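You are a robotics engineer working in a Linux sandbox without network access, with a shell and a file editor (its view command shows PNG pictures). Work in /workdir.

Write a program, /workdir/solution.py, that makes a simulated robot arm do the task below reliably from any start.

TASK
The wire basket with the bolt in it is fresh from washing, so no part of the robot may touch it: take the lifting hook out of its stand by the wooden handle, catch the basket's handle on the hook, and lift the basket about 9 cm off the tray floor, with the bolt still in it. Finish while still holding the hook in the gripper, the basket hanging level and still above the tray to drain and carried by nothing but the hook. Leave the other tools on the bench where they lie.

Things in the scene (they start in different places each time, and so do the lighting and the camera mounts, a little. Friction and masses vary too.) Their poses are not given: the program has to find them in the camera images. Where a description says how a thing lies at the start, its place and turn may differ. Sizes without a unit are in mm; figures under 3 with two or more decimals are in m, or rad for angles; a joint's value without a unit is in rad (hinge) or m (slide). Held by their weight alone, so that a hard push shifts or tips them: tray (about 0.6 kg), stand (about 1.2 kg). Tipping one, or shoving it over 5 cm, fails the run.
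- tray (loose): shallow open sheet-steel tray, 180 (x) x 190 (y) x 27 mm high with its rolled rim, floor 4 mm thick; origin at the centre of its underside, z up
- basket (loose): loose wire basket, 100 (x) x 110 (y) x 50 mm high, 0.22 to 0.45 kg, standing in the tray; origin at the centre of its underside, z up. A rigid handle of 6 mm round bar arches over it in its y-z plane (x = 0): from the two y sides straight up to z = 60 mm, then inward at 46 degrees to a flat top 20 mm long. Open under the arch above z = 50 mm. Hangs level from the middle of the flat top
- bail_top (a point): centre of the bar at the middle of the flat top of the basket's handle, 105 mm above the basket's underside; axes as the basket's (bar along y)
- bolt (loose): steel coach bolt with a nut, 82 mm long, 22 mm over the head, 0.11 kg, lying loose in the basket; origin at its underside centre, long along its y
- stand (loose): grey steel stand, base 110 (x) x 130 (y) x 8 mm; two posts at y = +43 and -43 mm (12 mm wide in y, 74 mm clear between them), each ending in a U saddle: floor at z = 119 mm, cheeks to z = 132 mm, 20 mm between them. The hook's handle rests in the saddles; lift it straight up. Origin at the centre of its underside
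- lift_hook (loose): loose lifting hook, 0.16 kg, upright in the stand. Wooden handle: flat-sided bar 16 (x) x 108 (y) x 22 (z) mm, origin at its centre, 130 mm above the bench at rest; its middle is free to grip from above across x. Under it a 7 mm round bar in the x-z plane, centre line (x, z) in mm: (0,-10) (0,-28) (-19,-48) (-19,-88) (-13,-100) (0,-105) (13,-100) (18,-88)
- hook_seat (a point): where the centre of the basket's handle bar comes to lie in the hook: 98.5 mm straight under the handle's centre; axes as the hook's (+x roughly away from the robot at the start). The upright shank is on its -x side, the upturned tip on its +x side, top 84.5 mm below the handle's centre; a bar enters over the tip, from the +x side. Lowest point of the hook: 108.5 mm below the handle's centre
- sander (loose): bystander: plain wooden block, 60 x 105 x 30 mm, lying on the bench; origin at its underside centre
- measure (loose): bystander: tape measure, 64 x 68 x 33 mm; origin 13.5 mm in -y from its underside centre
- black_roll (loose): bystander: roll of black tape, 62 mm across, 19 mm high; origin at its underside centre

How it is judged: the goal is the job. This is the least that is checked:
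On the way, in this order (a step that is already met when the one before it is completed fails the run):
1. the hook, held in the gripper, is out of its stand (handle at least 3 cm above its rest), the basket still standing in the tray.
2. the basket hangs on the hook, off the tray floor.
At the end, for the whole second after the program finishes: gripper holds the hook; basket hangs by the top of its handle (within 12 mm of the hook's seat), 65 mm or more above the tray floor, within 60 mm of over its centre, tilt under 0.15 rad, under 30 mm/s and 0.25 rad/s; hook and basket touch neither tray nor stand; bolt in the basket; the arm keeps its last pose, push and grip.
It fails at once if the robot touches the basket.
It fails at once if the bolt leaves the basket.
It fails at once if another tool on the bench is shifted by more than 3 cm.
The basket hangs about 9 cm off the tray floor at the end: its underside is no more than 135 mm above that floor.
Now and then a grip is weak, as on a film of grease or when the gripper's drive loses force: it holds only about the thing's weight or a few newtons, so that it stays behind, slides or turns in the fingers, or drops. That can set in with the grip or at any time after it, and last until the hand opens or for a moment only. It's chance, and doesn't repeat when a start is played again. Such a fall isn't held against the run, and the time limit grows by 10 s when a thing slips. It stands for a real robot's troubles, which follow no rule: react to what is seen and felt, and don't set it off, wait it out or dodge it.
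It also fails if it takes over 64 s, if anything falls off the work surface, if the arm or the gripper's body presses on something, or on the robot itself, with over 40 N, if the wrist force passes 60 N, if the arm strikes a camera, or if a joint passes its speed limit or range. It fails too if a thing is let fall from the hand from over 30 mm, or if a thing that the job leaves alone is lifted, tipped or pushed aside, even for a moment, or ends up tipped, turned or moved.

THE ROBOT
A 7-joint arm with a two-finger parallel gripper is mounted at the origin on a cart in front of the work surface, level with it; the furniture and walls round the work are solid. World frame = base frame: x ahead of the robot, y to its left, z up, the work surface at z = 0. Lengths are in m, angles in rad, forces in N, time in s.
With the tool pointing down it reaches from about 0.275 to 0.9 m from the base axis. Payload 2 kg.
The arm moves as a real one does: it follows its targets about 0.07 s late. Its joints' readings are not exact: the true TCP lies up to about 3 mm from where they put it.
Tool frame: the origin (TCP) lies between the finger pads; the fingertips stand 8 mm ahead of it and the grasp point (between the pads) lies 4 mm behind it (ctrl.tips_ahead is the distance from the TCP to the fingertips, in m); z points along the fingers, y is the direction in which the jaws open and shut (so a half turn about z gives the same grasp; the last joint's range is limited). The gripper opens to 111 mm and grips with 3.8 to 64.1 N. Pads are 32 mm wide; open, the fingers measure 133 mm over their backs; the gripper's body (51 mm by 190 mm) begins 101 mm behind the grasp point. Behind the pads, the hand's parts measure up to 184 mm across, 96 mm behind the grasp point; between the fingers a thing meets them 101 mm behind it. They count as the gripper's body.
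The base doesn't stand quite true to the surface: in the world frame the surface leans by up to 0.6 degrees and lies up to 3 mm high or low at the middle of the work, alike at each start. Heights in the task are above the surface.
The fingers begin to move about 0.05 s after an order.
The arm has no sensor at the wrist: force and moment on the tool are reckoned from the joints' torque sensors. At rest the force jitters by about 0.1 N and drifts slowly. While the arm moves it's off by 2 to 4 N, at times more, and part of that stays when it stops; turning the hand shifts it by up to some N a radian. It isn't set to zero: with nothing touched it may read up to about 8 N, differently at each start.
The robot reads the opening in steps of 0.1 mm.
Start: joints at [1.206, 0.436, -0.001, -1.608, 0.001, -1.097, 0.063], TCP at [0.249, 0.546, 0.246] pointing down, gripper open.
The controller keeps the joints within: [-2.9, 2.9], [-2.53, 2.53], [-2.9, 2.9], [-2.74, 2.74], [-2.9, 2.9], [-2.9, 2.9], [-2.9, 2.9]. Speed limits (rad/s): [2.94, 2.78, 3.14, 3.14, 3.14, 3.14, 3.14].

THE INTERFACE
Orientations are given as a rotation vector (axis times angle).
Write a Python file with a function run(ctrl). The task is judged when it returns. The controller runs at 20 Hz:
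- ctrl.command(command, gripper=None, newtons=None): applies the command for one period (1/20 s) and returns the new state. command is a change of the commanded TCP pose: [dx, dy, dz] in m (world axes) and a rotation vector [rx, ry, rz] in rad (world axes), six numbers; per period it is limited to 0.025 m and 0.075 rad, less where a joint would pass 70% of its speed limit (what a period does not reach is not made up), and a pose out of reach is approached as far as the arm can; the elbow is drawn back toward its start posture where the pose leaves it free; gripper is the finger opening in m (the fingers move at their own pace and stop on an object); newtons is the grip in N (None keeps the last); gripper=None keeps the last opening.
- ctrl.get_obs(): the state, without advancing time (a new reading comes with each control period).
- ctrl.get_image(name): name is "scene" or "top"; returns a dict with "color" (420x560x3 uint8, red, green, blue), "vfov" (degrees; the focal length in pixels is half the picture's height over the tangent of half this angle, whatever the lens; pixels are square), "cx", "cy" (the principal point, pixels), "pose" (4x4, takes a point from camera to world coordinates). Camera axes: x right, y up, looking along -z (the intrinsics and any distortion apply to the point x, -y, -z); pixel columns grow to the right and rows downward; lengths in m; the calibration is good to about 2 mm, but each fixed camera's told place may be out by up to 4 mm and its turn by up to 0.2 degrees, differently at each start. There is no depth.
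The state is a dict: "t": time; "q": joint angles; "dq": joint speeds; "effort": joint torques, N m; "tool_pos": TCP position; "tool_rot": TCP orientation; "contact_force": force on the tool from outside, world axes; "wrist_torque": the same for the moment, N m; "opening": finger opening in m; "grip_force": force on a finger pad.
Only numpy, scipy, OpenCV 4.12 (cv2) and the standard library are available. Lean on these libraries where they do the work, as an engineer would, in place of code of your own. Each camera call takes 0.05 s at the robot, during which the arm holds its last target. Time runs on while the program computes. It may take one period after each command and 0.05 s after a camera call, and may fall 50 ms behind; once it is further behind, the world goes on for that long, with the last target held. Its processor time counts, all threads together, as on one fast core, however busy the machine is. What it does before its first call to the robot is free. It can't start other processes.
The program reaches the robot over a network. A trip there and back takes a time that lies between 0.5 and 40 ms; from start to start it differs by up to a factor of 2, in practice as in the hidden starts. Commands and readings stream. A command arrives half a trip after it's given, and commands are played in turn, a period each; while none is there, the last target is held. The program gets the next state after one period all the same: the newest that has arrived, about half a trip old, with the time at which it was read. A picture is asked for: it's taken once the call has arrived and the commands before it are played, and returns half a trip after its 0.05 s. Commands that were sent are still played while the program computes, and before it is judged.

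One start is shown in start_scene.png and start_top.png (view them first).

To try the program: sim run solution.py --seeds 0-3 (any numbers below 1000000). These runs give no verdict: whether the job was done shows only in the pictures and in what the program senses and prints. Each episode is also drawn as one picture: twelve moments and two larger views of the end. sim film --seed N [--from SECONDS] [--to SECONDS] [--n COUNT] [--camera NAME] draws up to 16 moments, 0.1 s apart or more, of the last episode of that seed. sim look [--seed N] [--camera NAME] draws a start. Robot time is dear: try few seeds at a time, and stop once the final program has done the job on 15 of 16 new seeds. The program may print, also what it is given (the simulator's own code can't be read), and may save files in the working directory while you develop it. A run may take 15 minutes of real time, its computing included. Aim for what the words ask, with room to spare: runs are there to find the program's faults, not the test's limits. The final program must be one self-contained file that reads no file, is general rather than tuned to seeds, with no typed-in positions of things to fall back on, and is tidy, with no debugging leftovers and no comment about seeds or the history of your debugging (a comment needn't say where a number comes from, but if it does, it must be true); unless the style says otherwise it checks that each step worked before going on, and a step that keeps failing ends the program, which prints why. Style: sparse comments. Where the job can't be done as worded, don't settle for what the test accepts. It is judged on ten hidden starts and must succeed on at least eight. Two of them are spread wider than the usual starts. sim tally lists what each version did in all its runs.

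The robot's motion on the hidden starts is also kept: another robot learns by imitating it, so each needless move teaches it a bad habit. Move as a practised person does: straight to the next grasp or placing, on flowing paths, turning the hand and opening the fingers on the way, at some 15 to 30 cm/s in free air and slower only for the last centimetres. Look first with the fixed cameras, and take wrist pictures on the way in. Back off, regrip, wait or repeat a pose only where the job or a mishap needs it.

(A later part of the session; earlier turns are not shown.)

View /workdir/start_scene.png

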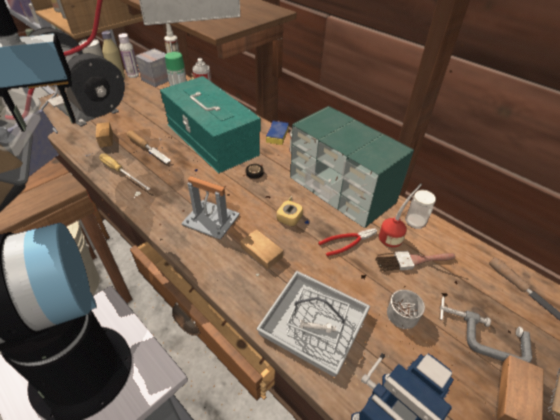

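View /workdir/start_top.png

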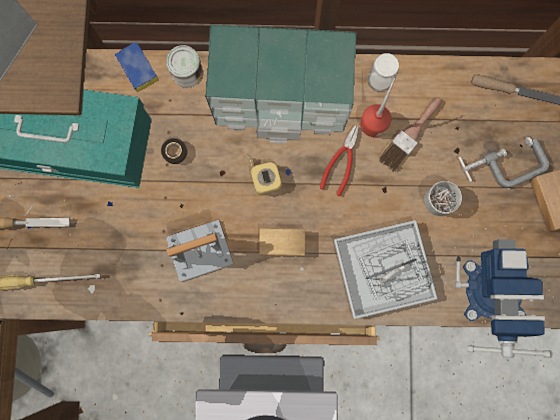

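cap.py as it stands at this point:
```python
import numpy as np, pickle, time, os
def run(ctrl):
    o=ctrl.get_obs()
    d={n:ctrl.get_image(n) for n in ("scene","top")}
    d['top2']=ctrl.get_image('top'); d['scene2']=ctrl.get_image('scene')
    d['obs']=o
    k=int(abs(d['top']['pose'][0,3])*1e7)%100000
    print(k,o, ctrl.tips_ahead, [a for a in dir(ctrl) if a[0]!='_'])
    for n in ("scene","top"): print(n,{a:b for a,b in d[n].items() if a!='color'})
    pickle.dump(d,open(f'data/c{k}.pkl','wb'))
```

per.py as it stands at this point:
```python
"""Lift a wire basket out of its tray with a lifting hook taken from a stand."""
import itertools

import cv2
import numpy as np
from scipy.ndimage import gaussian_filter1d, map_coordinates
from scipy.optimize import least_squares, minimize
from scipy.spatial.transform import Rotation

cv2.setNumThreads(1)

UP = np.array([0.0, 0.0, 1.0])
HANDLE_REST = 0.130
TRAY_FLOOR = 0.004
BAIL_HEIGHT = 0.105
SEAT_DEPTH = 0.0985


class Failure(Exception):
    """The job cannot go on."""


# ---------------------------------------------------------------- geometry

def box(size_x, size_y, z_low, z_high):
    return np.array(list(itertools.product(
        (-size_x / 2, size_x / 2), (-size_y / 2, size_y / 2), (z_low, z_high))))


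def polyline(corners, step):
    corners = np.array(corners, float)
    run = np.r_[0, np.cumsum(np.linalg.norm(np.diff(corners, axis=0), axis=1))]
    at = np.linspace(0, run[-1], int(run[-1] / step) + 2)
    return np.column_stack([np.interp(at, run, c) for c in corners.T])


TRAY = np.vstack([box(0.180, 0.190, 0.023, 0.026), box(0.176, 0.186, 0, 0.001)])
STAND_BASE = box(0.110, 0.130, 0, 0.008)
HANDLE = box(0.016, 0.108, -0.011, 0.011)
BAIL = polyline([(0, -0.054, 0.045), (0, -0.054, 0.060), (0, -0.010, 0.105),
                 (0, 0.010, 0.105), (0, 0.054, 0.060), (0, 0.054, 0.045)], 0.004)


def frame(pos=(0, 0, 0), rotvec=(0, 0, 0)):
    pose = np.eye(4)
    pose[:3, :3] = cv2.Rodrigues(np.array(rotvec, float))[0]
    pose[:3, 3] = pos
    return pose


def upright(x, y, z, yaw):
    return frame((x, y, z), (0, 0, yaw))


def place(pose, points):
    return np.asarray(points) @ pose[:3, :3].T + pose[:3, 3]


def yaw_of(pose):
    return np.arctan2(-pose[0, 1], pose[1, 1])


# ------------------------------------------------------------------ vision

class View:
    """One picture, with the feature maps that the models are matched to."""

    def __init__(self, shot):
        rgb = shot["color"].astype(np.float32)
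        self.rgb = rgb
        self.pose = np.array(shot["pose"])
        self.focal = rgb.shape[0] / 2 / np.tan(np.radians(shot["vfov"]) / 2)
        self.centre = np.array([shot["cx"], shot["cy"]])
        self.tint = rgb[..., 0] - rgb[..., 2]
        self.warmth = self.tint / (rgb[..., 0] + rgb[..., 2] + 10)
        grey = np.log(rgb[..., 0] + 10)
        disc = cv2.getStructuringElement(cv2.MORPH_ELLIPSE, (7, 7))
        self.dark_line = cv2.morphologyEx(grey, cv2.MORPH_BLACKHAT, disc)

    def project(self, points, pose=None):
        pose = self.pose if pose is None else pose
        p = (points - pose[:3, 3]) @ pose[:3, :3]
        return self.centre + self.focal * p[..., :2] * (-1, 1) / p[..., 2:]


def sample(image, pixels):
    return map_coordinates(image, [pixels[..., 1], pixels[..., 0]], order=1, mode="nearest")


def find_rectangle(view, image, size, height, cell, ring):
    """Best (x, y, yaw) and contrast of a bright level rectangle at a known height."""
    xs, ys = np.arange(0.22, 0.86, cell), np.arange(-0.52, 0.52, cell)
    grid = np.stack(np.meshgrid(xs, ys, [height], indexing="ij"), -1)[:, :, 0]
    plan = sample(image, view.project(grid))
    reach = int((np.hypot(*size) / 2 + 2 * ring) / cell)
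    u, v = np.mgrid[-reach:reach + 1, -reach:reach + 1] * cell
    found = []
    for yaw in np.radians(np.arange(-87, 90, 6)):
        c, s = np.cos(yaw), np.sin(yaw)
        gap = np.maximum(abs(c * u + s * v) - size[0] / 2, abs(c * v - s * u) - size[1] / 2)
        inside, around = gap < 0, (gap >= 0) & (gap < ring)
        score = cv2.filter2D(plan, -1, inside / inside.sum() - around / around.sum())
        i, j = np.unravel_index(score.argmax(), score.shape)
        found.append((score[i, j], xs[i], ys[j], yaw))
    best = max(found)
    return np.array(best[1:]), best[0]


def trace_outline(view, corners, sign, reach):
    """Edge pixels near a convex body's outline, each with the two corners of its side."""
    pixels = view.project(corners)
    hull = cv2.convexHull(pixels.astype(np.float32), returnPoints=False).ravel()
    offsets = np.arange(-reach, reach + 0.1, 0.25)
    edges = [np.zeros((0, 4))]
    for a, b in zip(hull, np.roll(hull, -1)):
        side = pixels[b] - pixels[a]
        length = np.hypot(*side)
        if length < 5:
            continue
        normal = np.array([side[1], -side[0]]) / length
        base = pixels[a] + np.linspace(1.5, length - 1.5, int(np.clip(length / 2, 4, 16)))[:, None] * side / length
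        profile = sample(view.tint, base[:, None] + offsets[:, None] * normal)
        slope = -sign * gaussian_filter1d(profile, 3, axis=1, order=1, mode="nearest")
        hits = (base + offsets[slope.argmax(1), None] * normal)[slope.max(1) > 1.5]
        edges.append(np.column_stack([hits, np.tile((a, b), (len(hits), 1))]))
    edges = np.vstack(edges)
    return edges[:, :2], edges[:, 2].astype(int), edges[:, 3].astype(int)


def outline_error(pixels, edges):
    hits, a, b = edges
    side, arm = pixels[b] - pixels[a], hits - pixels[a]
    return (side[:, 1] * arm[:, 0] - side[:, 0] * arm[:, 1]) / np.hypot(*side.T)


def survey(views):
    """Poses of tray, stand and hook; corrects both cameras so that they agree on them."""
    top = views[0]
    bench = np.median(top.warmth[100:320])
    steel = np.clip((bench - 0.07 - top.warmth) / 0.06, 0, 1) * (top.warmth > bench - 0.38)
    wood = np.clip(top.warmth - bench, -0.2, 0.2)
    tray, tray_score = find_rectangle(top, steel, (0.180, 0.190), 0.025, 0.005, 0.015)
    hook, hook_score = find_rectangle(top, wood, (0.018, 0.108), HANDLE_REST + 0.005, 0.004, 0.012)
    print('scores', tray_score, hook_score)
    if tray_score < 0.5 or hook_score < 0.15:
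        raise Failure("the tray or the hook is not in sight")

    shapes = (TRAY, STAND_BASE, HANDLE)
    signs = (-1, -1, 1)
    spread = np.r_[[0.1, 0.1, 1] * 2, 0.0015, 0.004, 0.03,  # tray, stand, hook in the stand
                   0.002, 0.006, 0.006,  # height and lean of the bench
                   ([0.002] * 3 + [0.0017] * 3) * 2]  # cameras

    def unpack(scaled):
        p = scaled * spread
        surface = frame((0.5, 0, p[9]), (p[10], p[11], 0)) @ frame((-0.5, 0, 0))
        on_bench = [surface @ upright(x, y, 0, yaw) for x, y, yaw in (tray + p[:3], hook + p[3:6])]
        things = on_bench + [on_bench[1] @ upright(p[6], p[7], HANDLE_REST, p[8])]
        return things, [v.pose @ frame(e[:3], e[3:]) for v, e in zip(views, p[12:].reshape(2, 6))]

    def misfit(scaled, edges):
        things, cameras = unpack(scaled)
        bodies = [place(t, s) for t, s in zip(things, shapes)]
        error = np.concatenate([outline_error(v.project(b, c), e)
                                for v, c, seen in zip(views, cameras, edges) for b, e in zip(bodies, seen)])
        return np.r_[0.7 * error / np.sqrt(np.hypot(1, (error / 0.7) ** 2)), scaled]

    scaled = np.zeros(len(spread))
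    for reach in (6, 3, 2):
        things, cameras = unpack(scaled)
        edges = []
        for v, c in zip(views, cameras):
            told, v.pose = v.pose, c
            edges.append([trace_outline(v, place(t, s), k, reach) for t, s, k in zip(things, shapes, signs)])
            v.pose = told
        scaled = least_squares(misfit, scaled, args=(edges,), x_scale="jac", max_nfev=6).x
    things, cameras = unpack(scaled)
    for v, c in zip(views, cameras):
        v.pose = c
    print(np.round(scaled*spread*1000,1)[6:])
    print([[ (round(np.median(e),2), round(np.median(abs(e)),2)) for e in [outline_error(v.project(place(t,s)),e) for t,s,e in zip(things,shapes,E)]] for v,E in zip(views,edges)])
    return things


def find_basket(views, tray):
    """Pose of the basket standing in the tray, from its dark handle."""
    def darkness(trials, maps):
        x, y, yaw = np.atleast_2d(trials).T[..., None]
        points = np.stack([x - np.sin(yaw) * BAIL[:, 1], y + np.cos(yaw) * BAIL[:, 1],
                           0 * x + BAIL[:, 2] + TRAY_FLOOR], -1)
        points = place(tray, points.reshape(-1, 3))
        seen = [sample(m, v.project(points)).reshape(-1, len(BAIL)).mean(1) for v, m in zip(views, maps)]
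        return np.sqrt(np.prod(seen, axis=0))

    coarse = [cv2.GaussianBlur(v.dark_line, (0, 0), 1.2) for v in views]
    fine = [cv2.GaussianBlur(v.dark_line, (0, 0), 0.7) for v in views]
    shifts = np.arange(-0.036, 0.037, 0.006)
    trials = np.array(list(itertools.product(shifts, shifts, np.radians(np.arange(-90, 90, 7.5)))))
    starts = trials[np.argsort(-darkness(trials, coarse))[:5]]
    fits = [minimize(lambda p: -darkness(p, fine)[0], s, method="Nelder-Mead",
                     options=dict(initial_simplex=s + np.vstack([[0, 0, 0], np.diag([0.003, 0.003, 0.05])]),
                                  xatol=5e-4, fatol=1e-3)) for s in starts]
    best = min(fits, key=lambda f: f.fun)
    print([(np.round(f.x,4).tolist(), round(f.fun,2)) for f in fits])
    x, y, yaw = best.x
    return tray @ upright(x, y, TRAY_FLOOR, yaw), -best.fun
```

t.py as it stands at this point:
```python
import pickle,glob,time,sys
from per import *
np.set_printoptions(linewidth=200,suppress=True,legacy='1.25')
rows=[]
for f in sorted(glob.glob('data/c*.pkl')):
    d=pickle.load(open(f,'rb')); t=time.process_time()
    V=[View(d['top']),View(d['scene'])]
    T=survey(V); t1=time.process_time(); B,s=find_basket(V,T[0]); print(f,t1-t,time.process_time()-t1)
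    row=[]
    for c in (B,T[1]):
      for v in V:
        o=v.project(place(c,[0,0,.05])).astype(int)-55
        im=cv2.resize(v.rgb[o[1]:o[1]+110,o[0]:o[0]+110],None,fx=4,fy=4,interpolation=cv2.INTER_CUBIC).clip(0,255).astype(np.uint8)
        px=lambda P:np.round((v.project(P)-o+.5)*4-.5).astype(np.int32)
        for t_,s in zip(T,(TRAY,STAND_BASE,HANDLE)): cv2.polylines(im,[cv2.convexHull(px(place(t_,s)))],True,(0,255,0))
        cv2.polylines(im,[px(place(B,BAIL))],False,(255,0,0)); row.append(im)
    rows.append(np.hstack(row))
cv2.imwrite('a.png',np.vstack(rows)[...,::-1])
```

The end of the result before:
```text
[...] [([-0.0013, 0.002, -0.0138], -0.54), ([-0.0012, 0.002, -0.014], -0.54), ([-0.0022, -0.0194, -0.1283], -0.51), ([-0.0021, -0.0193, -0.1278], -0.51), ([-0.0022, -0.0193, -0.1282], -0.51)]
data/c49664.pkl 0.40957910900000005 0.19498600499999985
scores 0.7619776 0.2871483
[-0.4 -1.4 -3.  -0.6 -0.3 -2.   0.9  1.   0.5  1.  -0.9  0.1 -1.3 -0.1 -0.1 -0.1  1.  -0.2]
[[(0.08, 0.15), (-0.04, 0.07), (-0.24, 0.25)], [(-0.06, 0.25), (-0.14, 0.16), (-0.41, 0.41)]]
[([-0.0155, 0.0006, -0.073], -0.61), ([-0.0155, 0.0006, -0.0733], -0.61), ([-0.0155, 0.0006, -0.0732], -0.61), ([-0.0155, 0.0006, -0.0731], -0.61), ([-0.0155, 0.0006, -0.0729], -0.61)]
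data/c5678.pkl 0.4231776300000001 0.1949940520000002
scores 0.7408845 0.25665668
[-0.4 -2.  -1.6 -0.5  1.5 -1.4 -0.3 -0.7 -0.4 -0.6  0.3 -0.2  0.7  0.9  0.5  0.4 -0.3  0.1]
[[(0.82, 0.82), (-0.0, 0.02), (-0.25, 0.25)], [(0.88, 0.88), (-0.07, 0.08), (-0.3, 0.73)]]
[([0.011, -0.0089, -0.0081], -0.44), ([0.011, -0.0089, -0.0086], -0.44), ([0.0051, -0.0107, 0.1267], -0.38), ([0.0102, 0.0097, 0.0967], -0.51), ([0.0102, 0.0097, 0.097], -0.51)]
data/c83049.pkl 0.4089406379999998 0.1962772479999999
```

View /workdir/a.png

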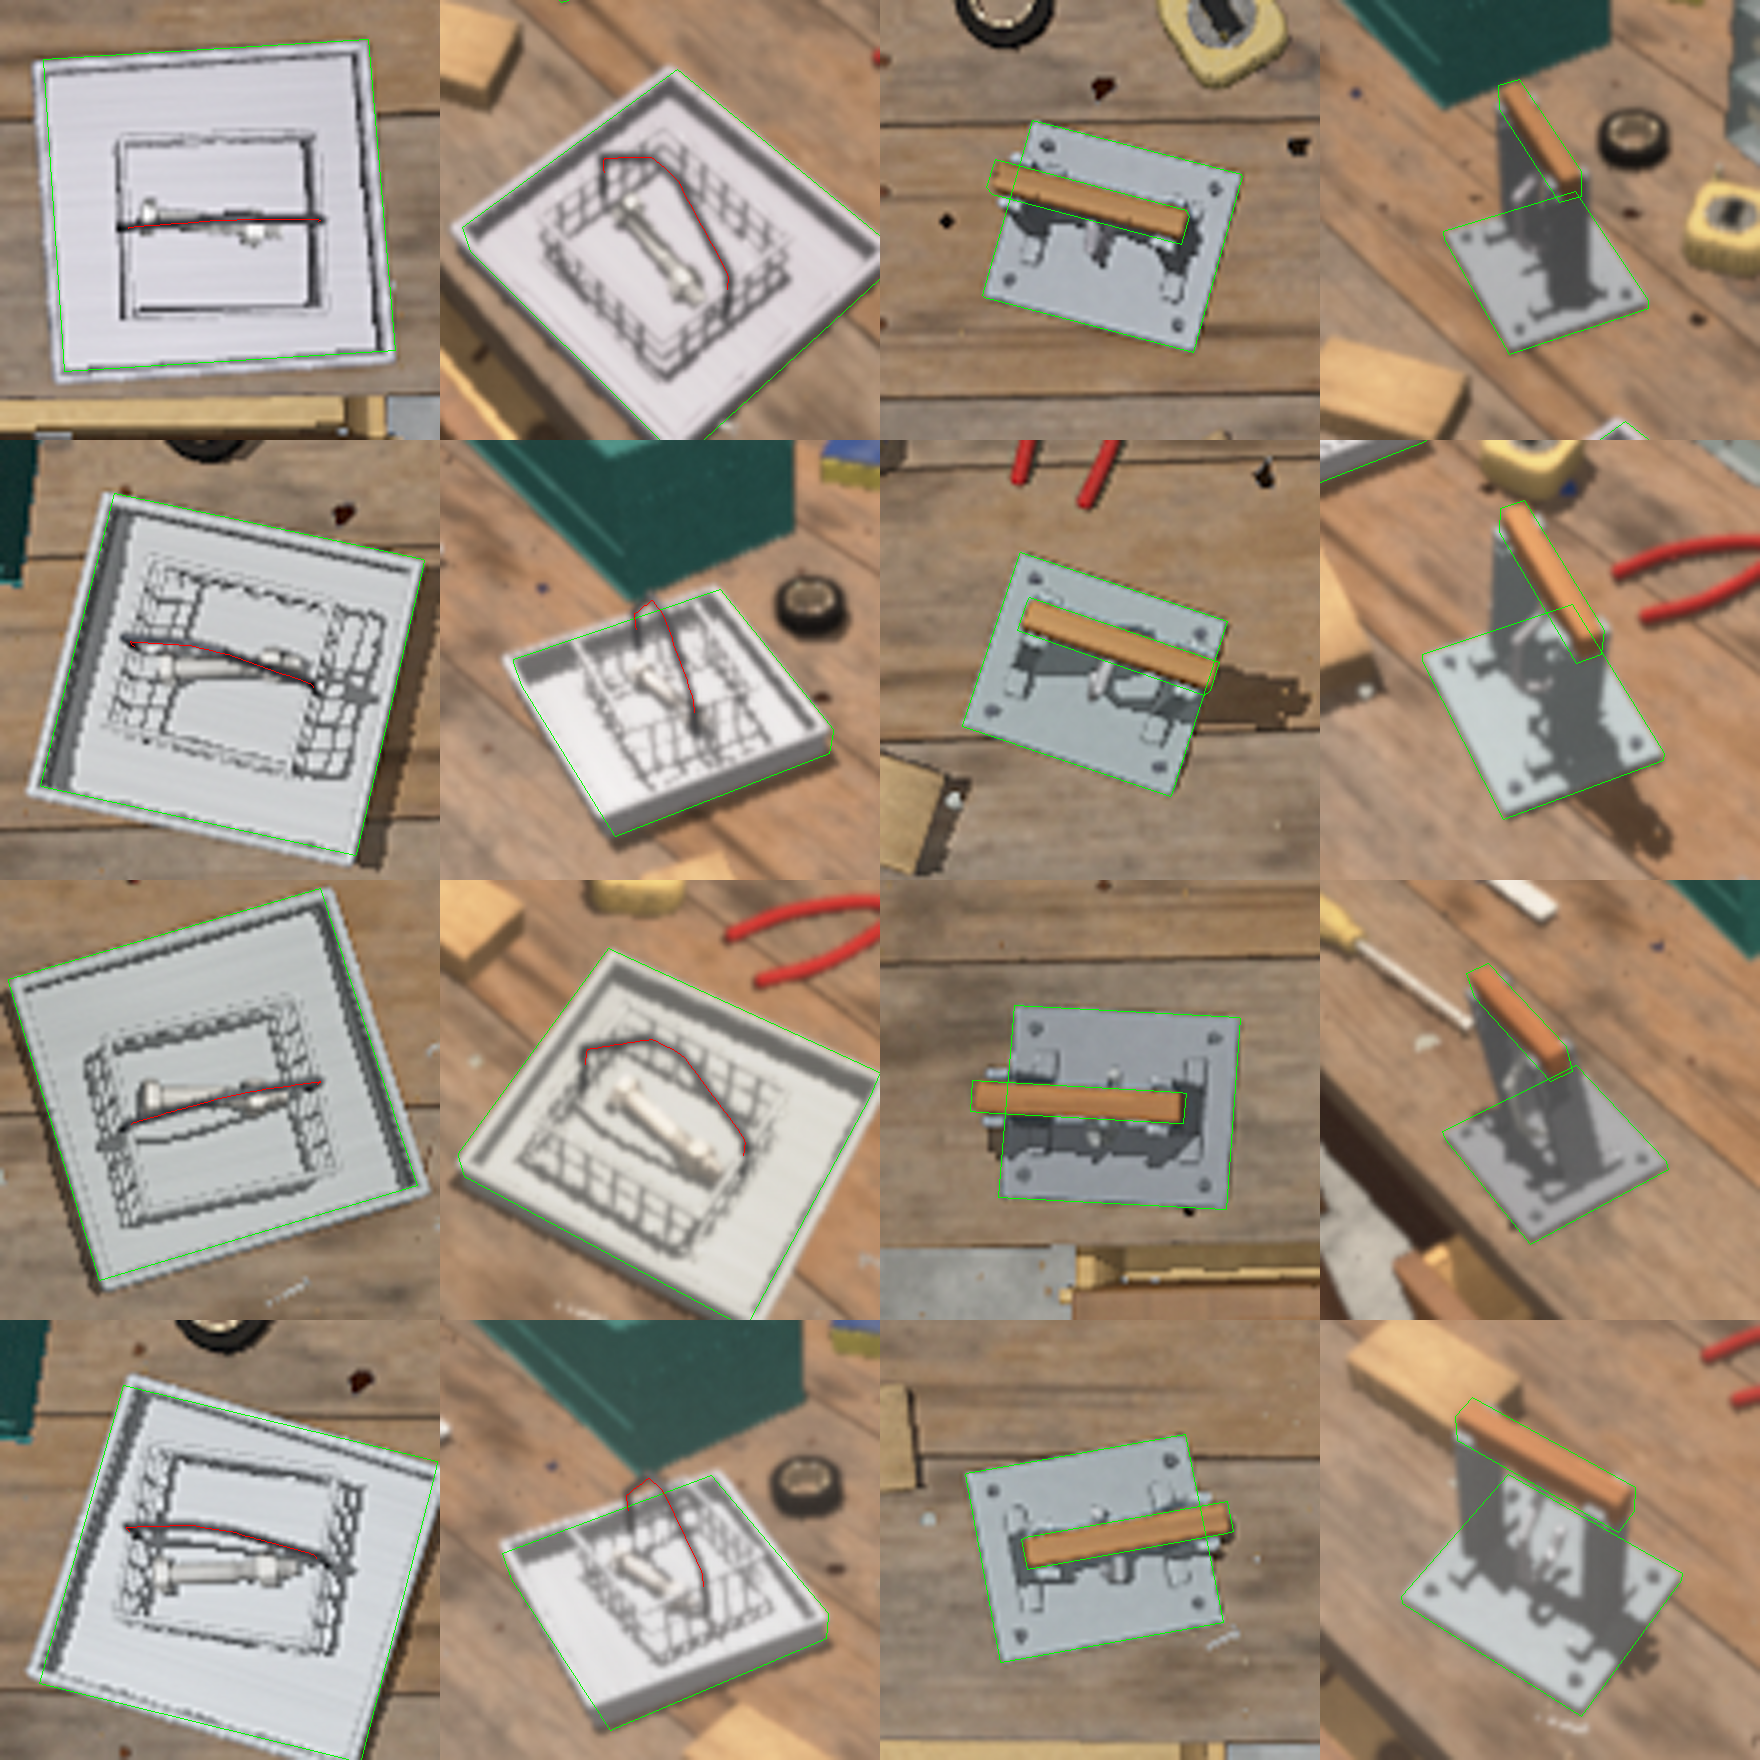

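```bash
cd /workdir; python3 - <<'E'
s=open('per.py').read()
s=s.replace("box(0.180, 0.190, 0.023, 0.026), box(0.176, 0.186, 0, 0.001)","box(0.185, 0.195, 0.023, 0.026), box(0.180, 0.190, 0, 0.001)")
s=s.replace("HANDLE = box(0.016, 0.108, -0.011, 0.011)","HANDLE = np.vstack([box(0.016, 0.107, -0.008, 0.008), box(0.011, 0.105, -0.011, 0.011)])")
open('per.py','w').write(s)
E
sim run cap.py --seeds 4-11 >/dev/null; python3 t.py; cat > t2.py <<'E'
import pickle,glob,time,sys
from per import *
import per; per.print=lambda *a:0
rows=[]
for f in sorted(glob.glob('data/c*.pkl')):
    d=pickle.load(open(f,'rb'))
    V=[View(d['top']),View(d['scene'])]
    T=survey(V); row=[]
    for v in V:
        o=v.project(place(T[0],[0,0,.05])).astype(int)-45
        ref=np.median(sample(v.warmth,v.project(place(T[0],np.random.uniform(-.08,.08,(200,3))*[1,1,0]))))
        for m in ((ref-v.warmth)*2000+60, v.dark_line*250):
            row.append(cv2.resize(m[o[1]:o[1]+90,o[0]:o[0]+90],None,fx=2.6,fy=2.6).clip(0,255).astype(np.uint8))
    rows.append(np.hstack(row))
cv2.imwrite('b.png',np.hstack([np.vstack(rows[:6]),np.vstack(rows[6:12])]))
E
python3 t2.py
```

View /workdir/b.png

```text
scores 0.7695927 0.28024894
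[ 0.3 -1.3 -2.6  1.1  3.6  0.1  0.2  0.2 -0.2  0.3 -0.4  1.1 -0.3 -0.7 -0.7 -0.4 -0.5 -0.8]
[[(0.41, 0.41), (-0.12, 0.17), (-0.46, 0.46)], [(0.38, 0.39), (-0.29, 0.3), (-0.04, 0.12)]]
[([0.0007, 0.0063, -0.0262], -0.56), ([0.0007, 0.0063, -0.0273], -0.56), ([0.0007, 0.0063, -0.0281], -0.56), ([0.0007, 0.0063, -0.0274], -0.56), ([-0.0002, -0.0144, -0.0793], -0.45)]
data/c23591.pkl 0.19005685400000005 0.15435045199999986
scores 0.7560334 0.28821632
[-0.  -1.   2.   1.5  1.8 -1.3 -0.5 -1.4 -0.2 -1.5  0.5  0.2  1.3 -0.3 -1.2 -0.3 -1.2 -0. ]
[[(0.6, 0.6), (0.01, 0.03), (-0.3, 0.3)], [(0.31, 0.37), (-0.17, 0.22), (0.14, 0.14)]]
[([-0.0017, -0.0006, -0.2005], -0.7), ([-0.0017, -0.0006, -0.2001], -0.7), ([0.0007, 0.0099, -0.1561], -0.54), ([-0.0017, -0.0006, -0.2004], -0.7), ([-0.0017, -0.0006, -0.2015], -0.7)]
data/c23708.pkl 0.4090413959999999 0.141171865
scores 0.76051134 0.2894373
[-0.3  0.4 -5.1  1.   0.5 -1.4  0.3 -0.9 -0.2 -1.  -0.3  0.   0.4  0.1 -1.   0.1 -0.3  0.1]
[[(0.51, 0.51), (0.04, 0.04), (-0.46, 0.46)], [(0.28, 0.3), (-0.12, 0.16), (0.02, 0.18)]]
[([-0.0009, -0.004, -0.0924], -0.63), ([-0.0009, -0.0039, -0.0929], -0.63), ([-0.0009, -0.0039, -0.0927], -0.63), ([-0.0009, -0.0039, -0.0927], -0.63), ([-0.0009, -0.0039, -0.0929], -0.63)]
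data/c24077.pkl 0.4154824690000001 0.14288190499999986
scores 0.74584633 0.25004297
[-0.2  1.1  0.6  1.7  2.3 -2.2 -0.5  0.  -0.9  0.   0.5  0.2  0.3 -1.  -0.3 -0.9 -0.3 -0.1]
[[(0.49, 0.49), (-0.0, 0.02), (-0.29, 0.29)], [(0.26, 0.26), (-0.24, 0.24), (0.04, 0.24)]]
[([-0.0098, -0.0098, -0.1883], -0.56), ([-0.0099, -0.0099, -0.1884], -0.56), ([-0.0098, -0.0098, -0.1879], -0.56), ([-0.0098, -0.0099, -0.1879], -0.56), ([-0.0098, -0.0098, -0.1881], -0.56)]
data/c46842.pkl 0.4153222489999999 0.1437127850000004
scores 0.763527 0.2781605
[-0.2  0.5  1.5  1.7 -3.  -0.6 -0.3 -0.4 -0.9 -0.3  0.5  0.   0.4 -0.5 -0.5 -0.4 -0.3 -0.1]
[[(0.46, 0.46), (0.02, 0.02), (-0.33, 0.33)], [(0.25, 0.26), (-0.25, 0.25), (-0.6, 0.6)]]
[([-0.0099, -0.004, -0.032], -0.71), ([-0.0099, -0.004, -0.032], -0.71), ([-0.0099, -0.004, -0.0332], -0.71), ([-0.0099, -0.004, -0.0322], -0.71), ([-0.0099, -0.004, -0.0323], -0.71)]
data/c4703.pkl 0.41275810999999996 0.15011576800000004
scores 0.7439455 0.2963738
[ 0.4 -0.3  0.7  1.2  4.  -1.4  0.  -0.3 -0.6 -0.6 -0.1  0.5  0.2 -0.3 -0.5 -0.2 -0.6 -0.2]
[[(0.54, 0.54), (-0.0, 0.03), (-0.38, 0.38)], [(0.23, 0.6), (0.03, 0.93), (-0.53, 0.53)]]
[([0.0002, -0.0214, -0.1708], -0.46), ([0.0001, -0.0012, -0.0124], -0.45), ([0.0001, -0.0212, -0.1686], -0.46), ([-0.0, -0.0226, -0.1681], -0.46), ([-0.0013, -0.0298, -0.2048], -0.46)]
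data/c49664.pkl 0.40755694899999995 0.14533247700000018
scores 0.7401184 0.2577768
[-0.2 -0.5  1.1  0.5  2.  -1.7 -0.3  1.1 -0.5  1.1  0.2  0.4 -0.6 -0.8  0.6 -0.8  0.3 -0.4]
[[(0.57, 0.57), (-0.01, 0.02), (-0.47, 0.47)], [(0.29, 0.4), (-0.24, 0.26), (-0.24, 0.25)]]
[([-0.0027, -0.0086, -0.1202], -0.68), ([-0.0026, -0.0086, -0.1203], -0.68), ([-0.0027, -0.0086, -0.1201], -0.68), ([-0.0026, -0.0086, -0.1203], -0.68), ([-0.0027, -0.0086, -0.1208], -0.68)]
data/c49788.pkl 0.4233462430000001 0.13681577300000036
scores 0.7619776 0.2871483
[-0.1 -1.1 -0.8  0.9 -1.6 -2.4  1.4  0.8  0.1  0.6 -1.3 -0.1 -1.5 -0.5 -1.2 -0.3  1.2  0. ]
[[(0.38, 0.38), (-0.03, 0.08), (-0.23, 0.24)], [(0.34, 0.43), (-0.16, 0.17), (-0.35, 0.35)]]
[([-0.0107, 0.0048, -0.0712], -0.61), ([-0.0107, 0.0048, -0.0709], -0.61), ([-0.0106, 0.0048, -0.0714], -0.61), ([-0.0107, 0.0049, -0.0718], -0.61), ([-0.0107, 0.0048, -0.0715], -0.61)]
data/c5678.pkl 0.4158815909999998 0.1351321410000006
scores 0.7727641 0.27314466
[ 0.2  0.1 -2.2  1.1 -3.  -1.8  0.1  0.3 -0.2  0.3  0.1  0.5 -0.3 -0.8 -0.6 -0.5 -0.  -0.4]
[[(0.37, 0.37), (-0.01, 0.02), (-0.25, 0.25)], [(0.23, 0.23), (-0.02, 0.23), (-0.5, 0.5)]]
[([0.0114, 0.0035, -0.0249], -0.69), ([0.0114, 0.0035, -0.0243], -0.69), ([0.0114, 0.0034, -0.0244], -0.69), ([0.0114, 0.0035, -0.0245], -0.69), ([0.0114, 0.0035, -0.0242], -0.69)]
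data/c60174.pkl 0.41344343799999983 0.144183065
scores 0.7462651 0.27781427
[ 0.   1.3  1.3  1.   2.6 -0.7  0.  -0.  -0.7  0.1 -0.1  0.3 -0.1 -0.3 -0.2 -0.3 -0.1 -0.2]
[[(0.59, 0.59), (-0.02, 0.04), (-0.27, 0.27)], [(0.25, 0.3), (-0.21, 0.23), (-0.23, 0.24)]]
[([0.0026, -0.0055, 0.0648], -0.64), ([0.0026, -0.0055, 0.0649], -0.64), ([0.0025, -0.0056, 0.065], -0.64), ([0.0025, -0.0057, 0.0649], -0.64), ([0.0026, -0.0055, 0.0646], -0.64)]
data/c81605.pkl 0.421386762 0.12539760700000002
scores 0.7408845 0.25665668
[ 0.1 -0.5 -0.4  0.8  6.1 -2.2 -0.1 -0.9 -0.4 -0.9 -0.1 -0.2  0.6  0.2 -0.5 -0.2 -0.5  0.2]
[[(0.47, 0.47), (0.01, 0.04), (-0.23, 0.23)], [(0.34, 0.42), (-0.01, 0.22), (0.24, 0.25)]]
[([0.0111, 0.0068, 0.1451], -0.52), ([0.0111, 0.0069, 0.1449], -0.52), ([0.0111, 0.0068, 0.1449], -0.52), ([0.0128, -0.015, 0.0223], -0.42), ([0.0126, -0.0111, 0.0363], -0.42)]
data/c83049.pkl 0.42578653200000005 0.1380317609999997
scores 0.7409283 0.24590144
[-0.4 -1.   0.1  1.7  6.6 -3.2 -0.2  0.1 -0.7  0.2 -0.1  0.2 -0.1 -0.9 -0.5 -1.  -0.  -0.1]
[[(0.32, 0.32), (-0.01, 0.04), (-0.0, 0.13)], [(0.22, 0.24), (-0.0, 0.22), (0.04, 0.21)]]
[([0.01, 0.006, 0.0357], -0.42), ([0.0099, 0.0058, 0.0339], -0.42), ([0.0099, 0.0058, 0.0338], -0.42), ([0.0099, 0.0058, 0.0338], -0.42), ([0.01, 0.0061, 0.0363], -0.42)]
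data/c84636.pkl 0.41863165 0.1374428820000002
```

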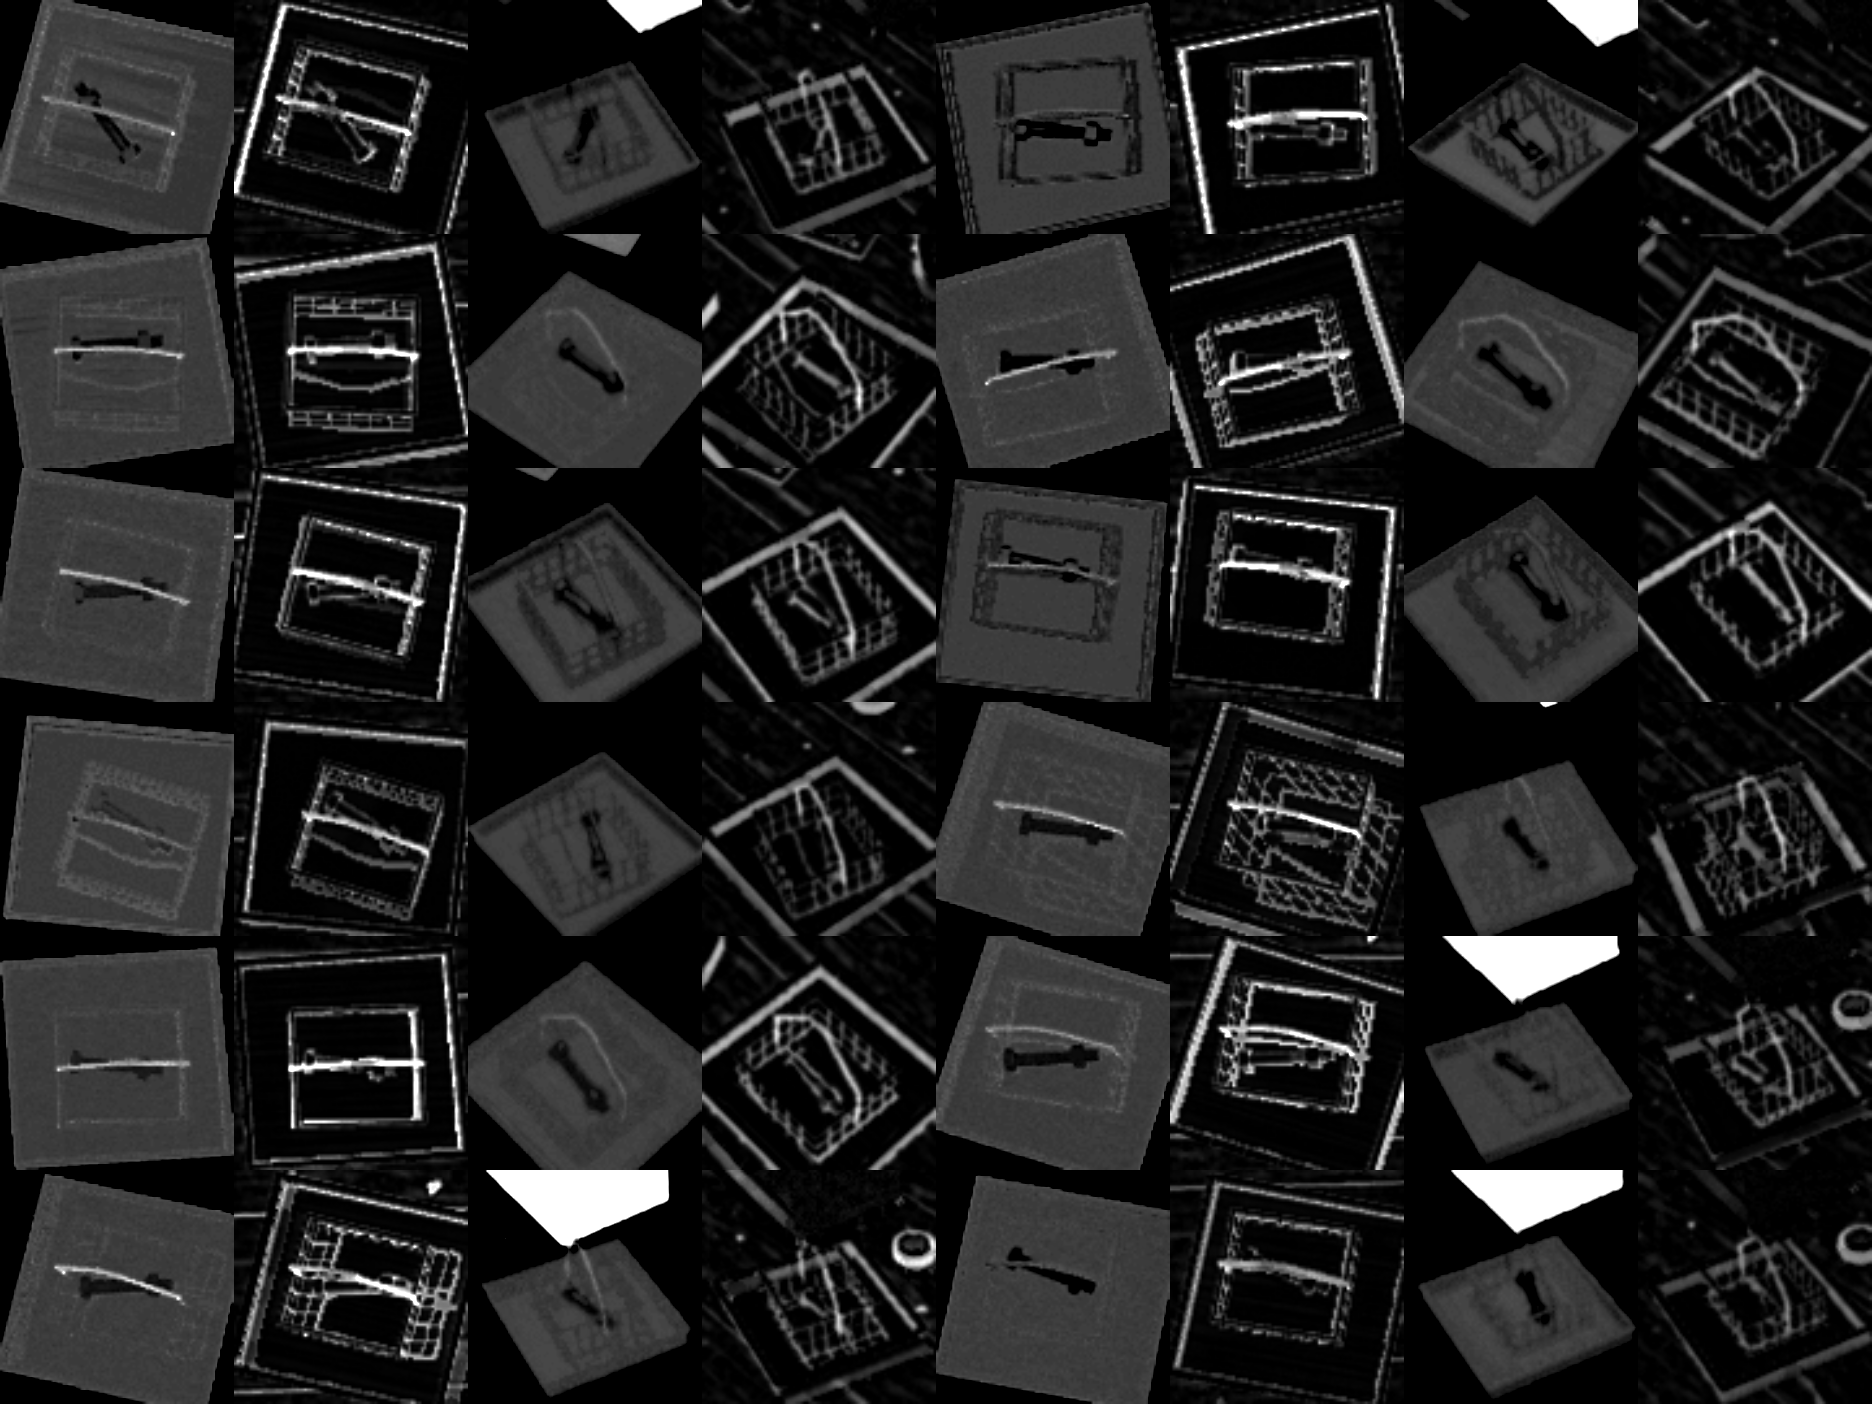

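```bash
cd /workdir; python3 - <<'E'
s=open('per.py').read()
s=s.replace("box(0.185, 0.195, 0.023, 0.026), box(0.180, 0.190, 0, 0.001)","box(0.187, 0.197, 0.023, 0.026), box(0.180, 0.190, 0, 0.001)")
s=s.replace("steel, (0.180, 0.190)","steel, (0.187, 0.197)")
s=s.replace('x_scale="jac", max_nfev=6','method="lm", ftol=1e-2')
s=s.replace("def trace_outline(view, corners, sign, reach):","def trace_outline(view, image, corners, reach):")
s=s.replace("sample(view.tint, base","sample(image, base").replace("-sign * gaussian","-gaussian")
s=s.replace("trace_outline(v, place(t, s), k, reach)","trace_outline(v, k*(v.tint if reach<3 else 300*v.warmth), place(t, s), reach)").replace("(6, 3, 2)","(5, 1.75)")
s=s.replace("""        grey = np.log(rgb[..., 0] + 10)
        disc = cv2.getStructuringElement(cv2.MORPH_ELLIPSE, (7, 7))
        self.dark_line = cv2.morphologyEx(grey, cv2.MORPH_BLACKHAT, disc)
""","""        self.light = np.log(rgb[..., 0] + 10)
""")
s=s.replace("""    return map_coordinates(image, [pixels[..., 1], pixels[..., 0]], order=1, mode="nearest")""","""    grid = pixels.reshape(-1, pixels.shape[-2], 2).astype(np.float32)
    return cv2.remap(image, grid, None, cv2.INTER_LINEAR, borderMode=cv2.BORDER_REPLICATE).reshape(pixels.shape[:-1])""")
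s=s[:s.index("def find_basket")]+'''
def bar_score(view, image, points):
    """How well curves of 3D points follow a thin dark bar in a picture."""
    pixels = view.project(points)
    along = np.gradient(pixels, axis=-2)
    across = along[..., ::-1] * (2.5, -2.5) / (np.linalg.norm(along, axis=-1, keepdims=True) + 1e-9)
    middle, left, right = (sample(image, pixels + k * across) for k in (0, -1, 1))
    return np.tanh(((left + right) / 2 - middle - 0.25 * abs(left - right)) / 0.4).mean(-1)


def find_basket(views, tray):
    """Pose of the basket standing in the tray, from its dark handle."""
    def score(trials, images):
        x, y, yaw = np.atleast_2d(trials).T[..., None]
        points = place(tray, np.stack([x - np.sin(yaw) * BAIL[:, 1], y + np.cos(yaw) * BAIL[:, 1],
                                       0 * x + BAIL[:, 2] + TRAY_FLOOR], -1))
        return np.mean([bar_score(v, m, points) for v, m in zip(views, images)], axis=0)

    coarse = [cv2.GaussianBlur(v.light, (0, 0), 1.1) for v in views]
    fine = [cv2.GaussianBlur(v.light, (0, 0), 0.6) for v in views]
    shifts = np.arange(-0.035, 0.036, 0.005)
    trials = np.array(list(itertools.product(shifts, shifts, np.radians(np.arange(-90, 90, 6)))))
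    starts = trials[np.argsort(-score(trials, coarse))[:NS]]
    fits = [minimize(lambda p: -score(p, fine)[0], s, method="Nelder-Mead",
                     options=dict(initial_simplex=s + np.vstack([[0, 0, 0], np.diag([0.003, 0.003, 0.05])]),
                                  xatol=1e-3, fatol=1e-3)) for s in starts]
    best = min(fits, key=lambda f: f.fun)
    print(np.round(best.x,4), round(best.fun,3), 'rival', min([(round(f.fun,2),np.round(f.x,3).tolist()) for f in fits if np.hypot(*(f.x-best.x)[:2])>.003]+[(0,0)]))
    x, y, yaw = best.x
    return tray @ upright(x, y, TRAY_FLOOR, yaw), -best.fun
NS=40
'''
open('per.py','w').write(s)
E
python3 t.py; cat > t2.py <<'E'
import pickle,glob,time,sys
from per import *
import per; per.print=lambda *a:0
per.NS=3
S=[]
for f in sorted(glob.glob('data/c*.pkl')):
    d=pickle.load(open(f,'rb'))
    V=[View(d['top']),View(d['scene'])]
    S.append((V,survey(V)))
    print([np.round([*t[:3,3],yaw_of(t)],3).tolist() for t in S[-1][1][:2]])
for w in (.052,.053,.054,.055,.056):
  for h in (-.001,0,.001):
    per.BAIL=polyline([(0,-w,.045),(0,-w,.06),(0,-.01,.105),(0,.01,.105),(0,w,.06),(0,w,.045)],.004)+[0,0,h]
    print(w,h,np.mean([find_basket(V,T[0])[1] for V,T in S]))
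E
python3 t2.py
```

```text
scores 0.9158881 0.28023326
[ 0.2 -1.5  0.2  0.3  0.9 -0.7  0.3  0.3  0.6  0.3 -0.3  1.4 -0.3 -0.6 -0.7 -0.3 -0.6 -1.1]
[[(0.05, 0.11), (-0.1, 0.15), (-0.42, 0.42)], [(0.27, 0.29), (-0.29, 0.32), (-0.04, 0.17)]]
[ 0.0005  0.0079 -0.0222] -0.737 rival (-0.52, [-0.001, -0.015, -0.074])
data/c23591.pkl 0.174828306 0.354503416
scores 0.90534866 0.28821424
[ 0.3  0.   6.1  1.   2.3 -1.3 -0.2 -1.4  0.  -1.4  0.2 -0.1  1.1  0.1 -1.1 -0.1 -0.9  0.2]
[[(0.06, 0.13), (-0.03, 0.07), (-0.47, 0.47)], [(0.2, 0.21), (-0.1, 0.11), (0.11, 0.23)]]
[-0.002  -0.0003 -0.1947] -0.855 rival (-0.45, [0.001, 0.011, -0.143])
data/c23708.pkl 0.1550087389999999 0.37338716399999994
scores 0.93160164 0.28942844
[ 0.4  0.7 -4.4  0.3  2.8 -1.2  0.4 -1.   0.1 -1.  -0.3 -0.2  0.5  0.5 -0.9  0.1 -0.4  0.3]
[[(0.11, 0.13), (0.05, 0.07), (-0.38, 0.38)], [(0.14, 0.19), (-0.14, 0.15), (0.1, 0.17)]]
[-0.0012 -0.0037 -0.0892] -0.74 rival (-0.43, [-0.004, -0.021, -0.17])
data/c24077.pkl 0.18235838000000015 0.34929985399999985
scores 0.9237426 0.25013542
[-0.1  0.9  1.4  1.1  1.4 -2.  -0.7  0.2 -0.7  0.2  0.7 -0.   0.3 -0.8  0.2 -0.8 -0.2  0.1]
[[(0.13, 0.13), (0.01, 0.02), (-0.27, 0.27)], [(0.2, 0.28), (-0.12, 0.13), (0.11, 0.14)]]
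[-0.0089 -0.0091 -0.1892] -0.736 rival (-0.46, [-0.013, -0.028, -0.273])
data/c46842.pkl 0.1467496370000001 0.33329693800000015
scores 0.95244443 0.27798575
[-0.1  0.8  2.3  0.6 -0.8 -1.  -0.4 -0.2  0.  -0.2  0.5  0.1  0.4 -0.5 -0.3 -0.5 -0.4 -0.1]
[[(0.07, 0.07), (0.01, 0.08), (-0.29, 0.29)], [(0.14, 0.18), (-0.18, 0.18), (-0.55, 0.55)]]
[-0.0094 -0.0032 -0.0291] -0.872 rival (-0.4, [-0.008, 0.011, 0.012])
data/c4703.pkl 0.1467454260000003 0.32736730599999975
scores 0.9146787 0.29659343
[-0.1 -0.5 -2.2  0.5  3.9 -2.4 -0.6 -1.3 -0.5 -1.3  0.5 -0.1  1.3  0.5 -0.1  0.  -0.9  0.1]
[[(0.05, 0.06), (0.06, 0.13), (-0.26, 0.26)], [(0.14, 0.16), (-0.11, 0.14), (-0.38, 0.39)]]
[ 0.0031  0.0013 -0.0136] -0.54 rival (-0.49, [0.002, -0.023, -0.132])
data/c49664.pkl 0.15177633899999998 0.3435920920000002
scores 0.91124666 0.25782067
[-0.3 -0.5  0.8  0.6  2.  -1.8 -0.3  1.  -0.7  1.1  0.2  0.3 -0.6 -0.7  0.7 -0.7  0.4 -0.4]
[[(0.08, 0.09), (-0.05, 0.11), (-0.31, 0.31)], [(0.34, 0.35), (-0.16, 0.31), (-0.16, 0.25)]]
[-0.0017 -0.0073 -0.1203] -0.809 rival (-0.4, [-0.005, -0.025, -0.211])
data/c49788.pkl 0.14472421500000054 0.31999846299999923
scores 0.9224101 0.28708088
[-0.1 -1.  -0.1  0.3  1.4 -1.9  1.4  0.9  0.4  0.7 -1.3 -0.2 -1.6 -0.3 -0.9 -0.2  1.1  0.2]
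[[(0.05, 0.06), (-0.04, 0.05), (-0.21, 0.22)], [(0.18, 0.21), (-0.15, 0.16), (-0.26, 0.26)]]
[-0.0114  0.0047 -0.0704] -0.777 rival (-0.29, [-0.024, 0.023, 0.052])
data/c5678.pkl 0.16249742300000047 0.33192701699999994
scores 0.92858446 0.2735414
[ 0.2 -0.  -1.6  0.3 -2.  -1.   0.2  0.5 -0.   0.4 -0.   0.6 -0.4 -0.4 -0.1 -0.2 -0.  -0.5]
[[(0.03, 0.15), (0.01, 0.21), (-0.33, 0.33)], [(0.01, 0.11), (0.18, 0.19), (-0.42, 0.42)]]
[ 0.0114  0.0035 -0.028 ] -0.761 rival (-0.43, [0.009, -0.012, -0.127])
data/c60174.pkl 0.14791566700000036 0.3351907289999998
scores 0.91962844 0.27778465
[ 0.   0.   1.1  0.6  2.4 -1.1  0.3  0.  -0.3  0.  -0.3  0.2 -0.2 -0.1 -0.3 -0.2  0.1 -0.1]
[[(0.11, 0.12), (-0.03, 0.05), (-0.31, 0.31)], [(0.14, 0.15), (-0.1, 0.15), (-0.12, 0.13)]]
[ 0.0028 -0.0048  0.0735] -0.81 rival (-0.52, [0.003, -0.021, 0.001])
data/c81605.pkl 0.15154666800000083 0.33474170899999933
scores 0.9071503 0.2567664
[-0.1 -0.6 -0.4  0.8  4.5 -1.7 -0.  -0.9 -0.4 -0.9 -0.1  0.1  0.6  0.3 -0.5 -0.  -0.6  0. ]
[[(0.06, 0.09), (0.05, 0.05), (-0.17, 0.17)], [(0.37, 0.4), (-0.11, 0.14), (0.12, 0.36)]]
[0.0102 0.0089 0.1449] -0.67 rival (-0.55, [0.012, -0.017, 0.009])
data/c83049.pkl 0.14650443699999993 0.3419355209999999
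scores 0.8813937 0.24586661
[-0.6 -1.2 -1.1  0.7  5.  -2.3 -0.2  0.2  0.3  0.3  0.1  0.1 -0.  -0.9 -0.5 -1.  -0.1 -0.1]
[[(0.02, 0.03), (0.0, 0.08), (-0.02, 0.21)], [(0.1, 0.14), (-0.05, 0.14), (0.0, 0.23)]]
[0.0098 0.0067 0.0335] -0.613 rival (-0.42, [0.009, -0.018, -0.088])
data/c84636.pkl 0.14661494699999977 0.32742216499999977
[[0.447, 0.191, 0.0, -0.254], [0.514, -0.264, 0.0, -0.261]]
[[0.419, -0.058, 0.001, 0.166], [0.592, 0.113, 0.001, 0.331]]
[[0.417, -0.083, -0.0, -0.165], [0.546, 0.156, 0.001, 0.257]]
[[0.479, 0.07, 0.001, -0.073], [0.52, -0.181, 0.001, -0.135]]
[[0.409, -0.149, 0.001, 0.051], [0.56, 0.109, 0.001, -0.271]]
[[0.551, 0.188, 0.001, -0.246], [0.502, -0.159, -0.0, -0.355]]
[[0.446, 0.224, 0.001, 0.172], [0.433, -0.249, 0.0, -0.102]]
[[0.476, -0.201, -0.0, 0.268], [0.38, 0.24, 0.0, -0.073]]
[[0.442, -0.136, 0.001, -0.129], [0.442, 0.176, -0.0, -0.366]]
[[0.443, 0.129, 0.001, -0.283], [0.492, -0.267, -0.0, -0.293]]
[[0.534, 0.183, 0.002, -0.293], [0.413, -0.171, -0.0, 0.181]]
[[0.528, 0.182, 0.002, -0.212], [0.408, -0.31, -0.001, 0.272]]
0.052 -0.001 0.7259288628896078
0.052 0 0.7304118325312933
0.052 0.001 0.7263032644987106
0.053 -0.001 0.7349305103222529
0.053 0 0.7385114828745524
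0.053 0.001 0.7348101238409678
0.054 -0.001 0.7403038243452708
0.054 0 0.7388516714175543
0.054 0.001 0.7398415928085645
0.055 -0.001 0.7380094627539316
0.055 0 0.7396405438582102
0.055 0.001 0.7387565225362778
0.056 -0.001 0.7321779231230418
0.056 0 0.7326005548238754
0.056 0.001 0.728572482864062
```

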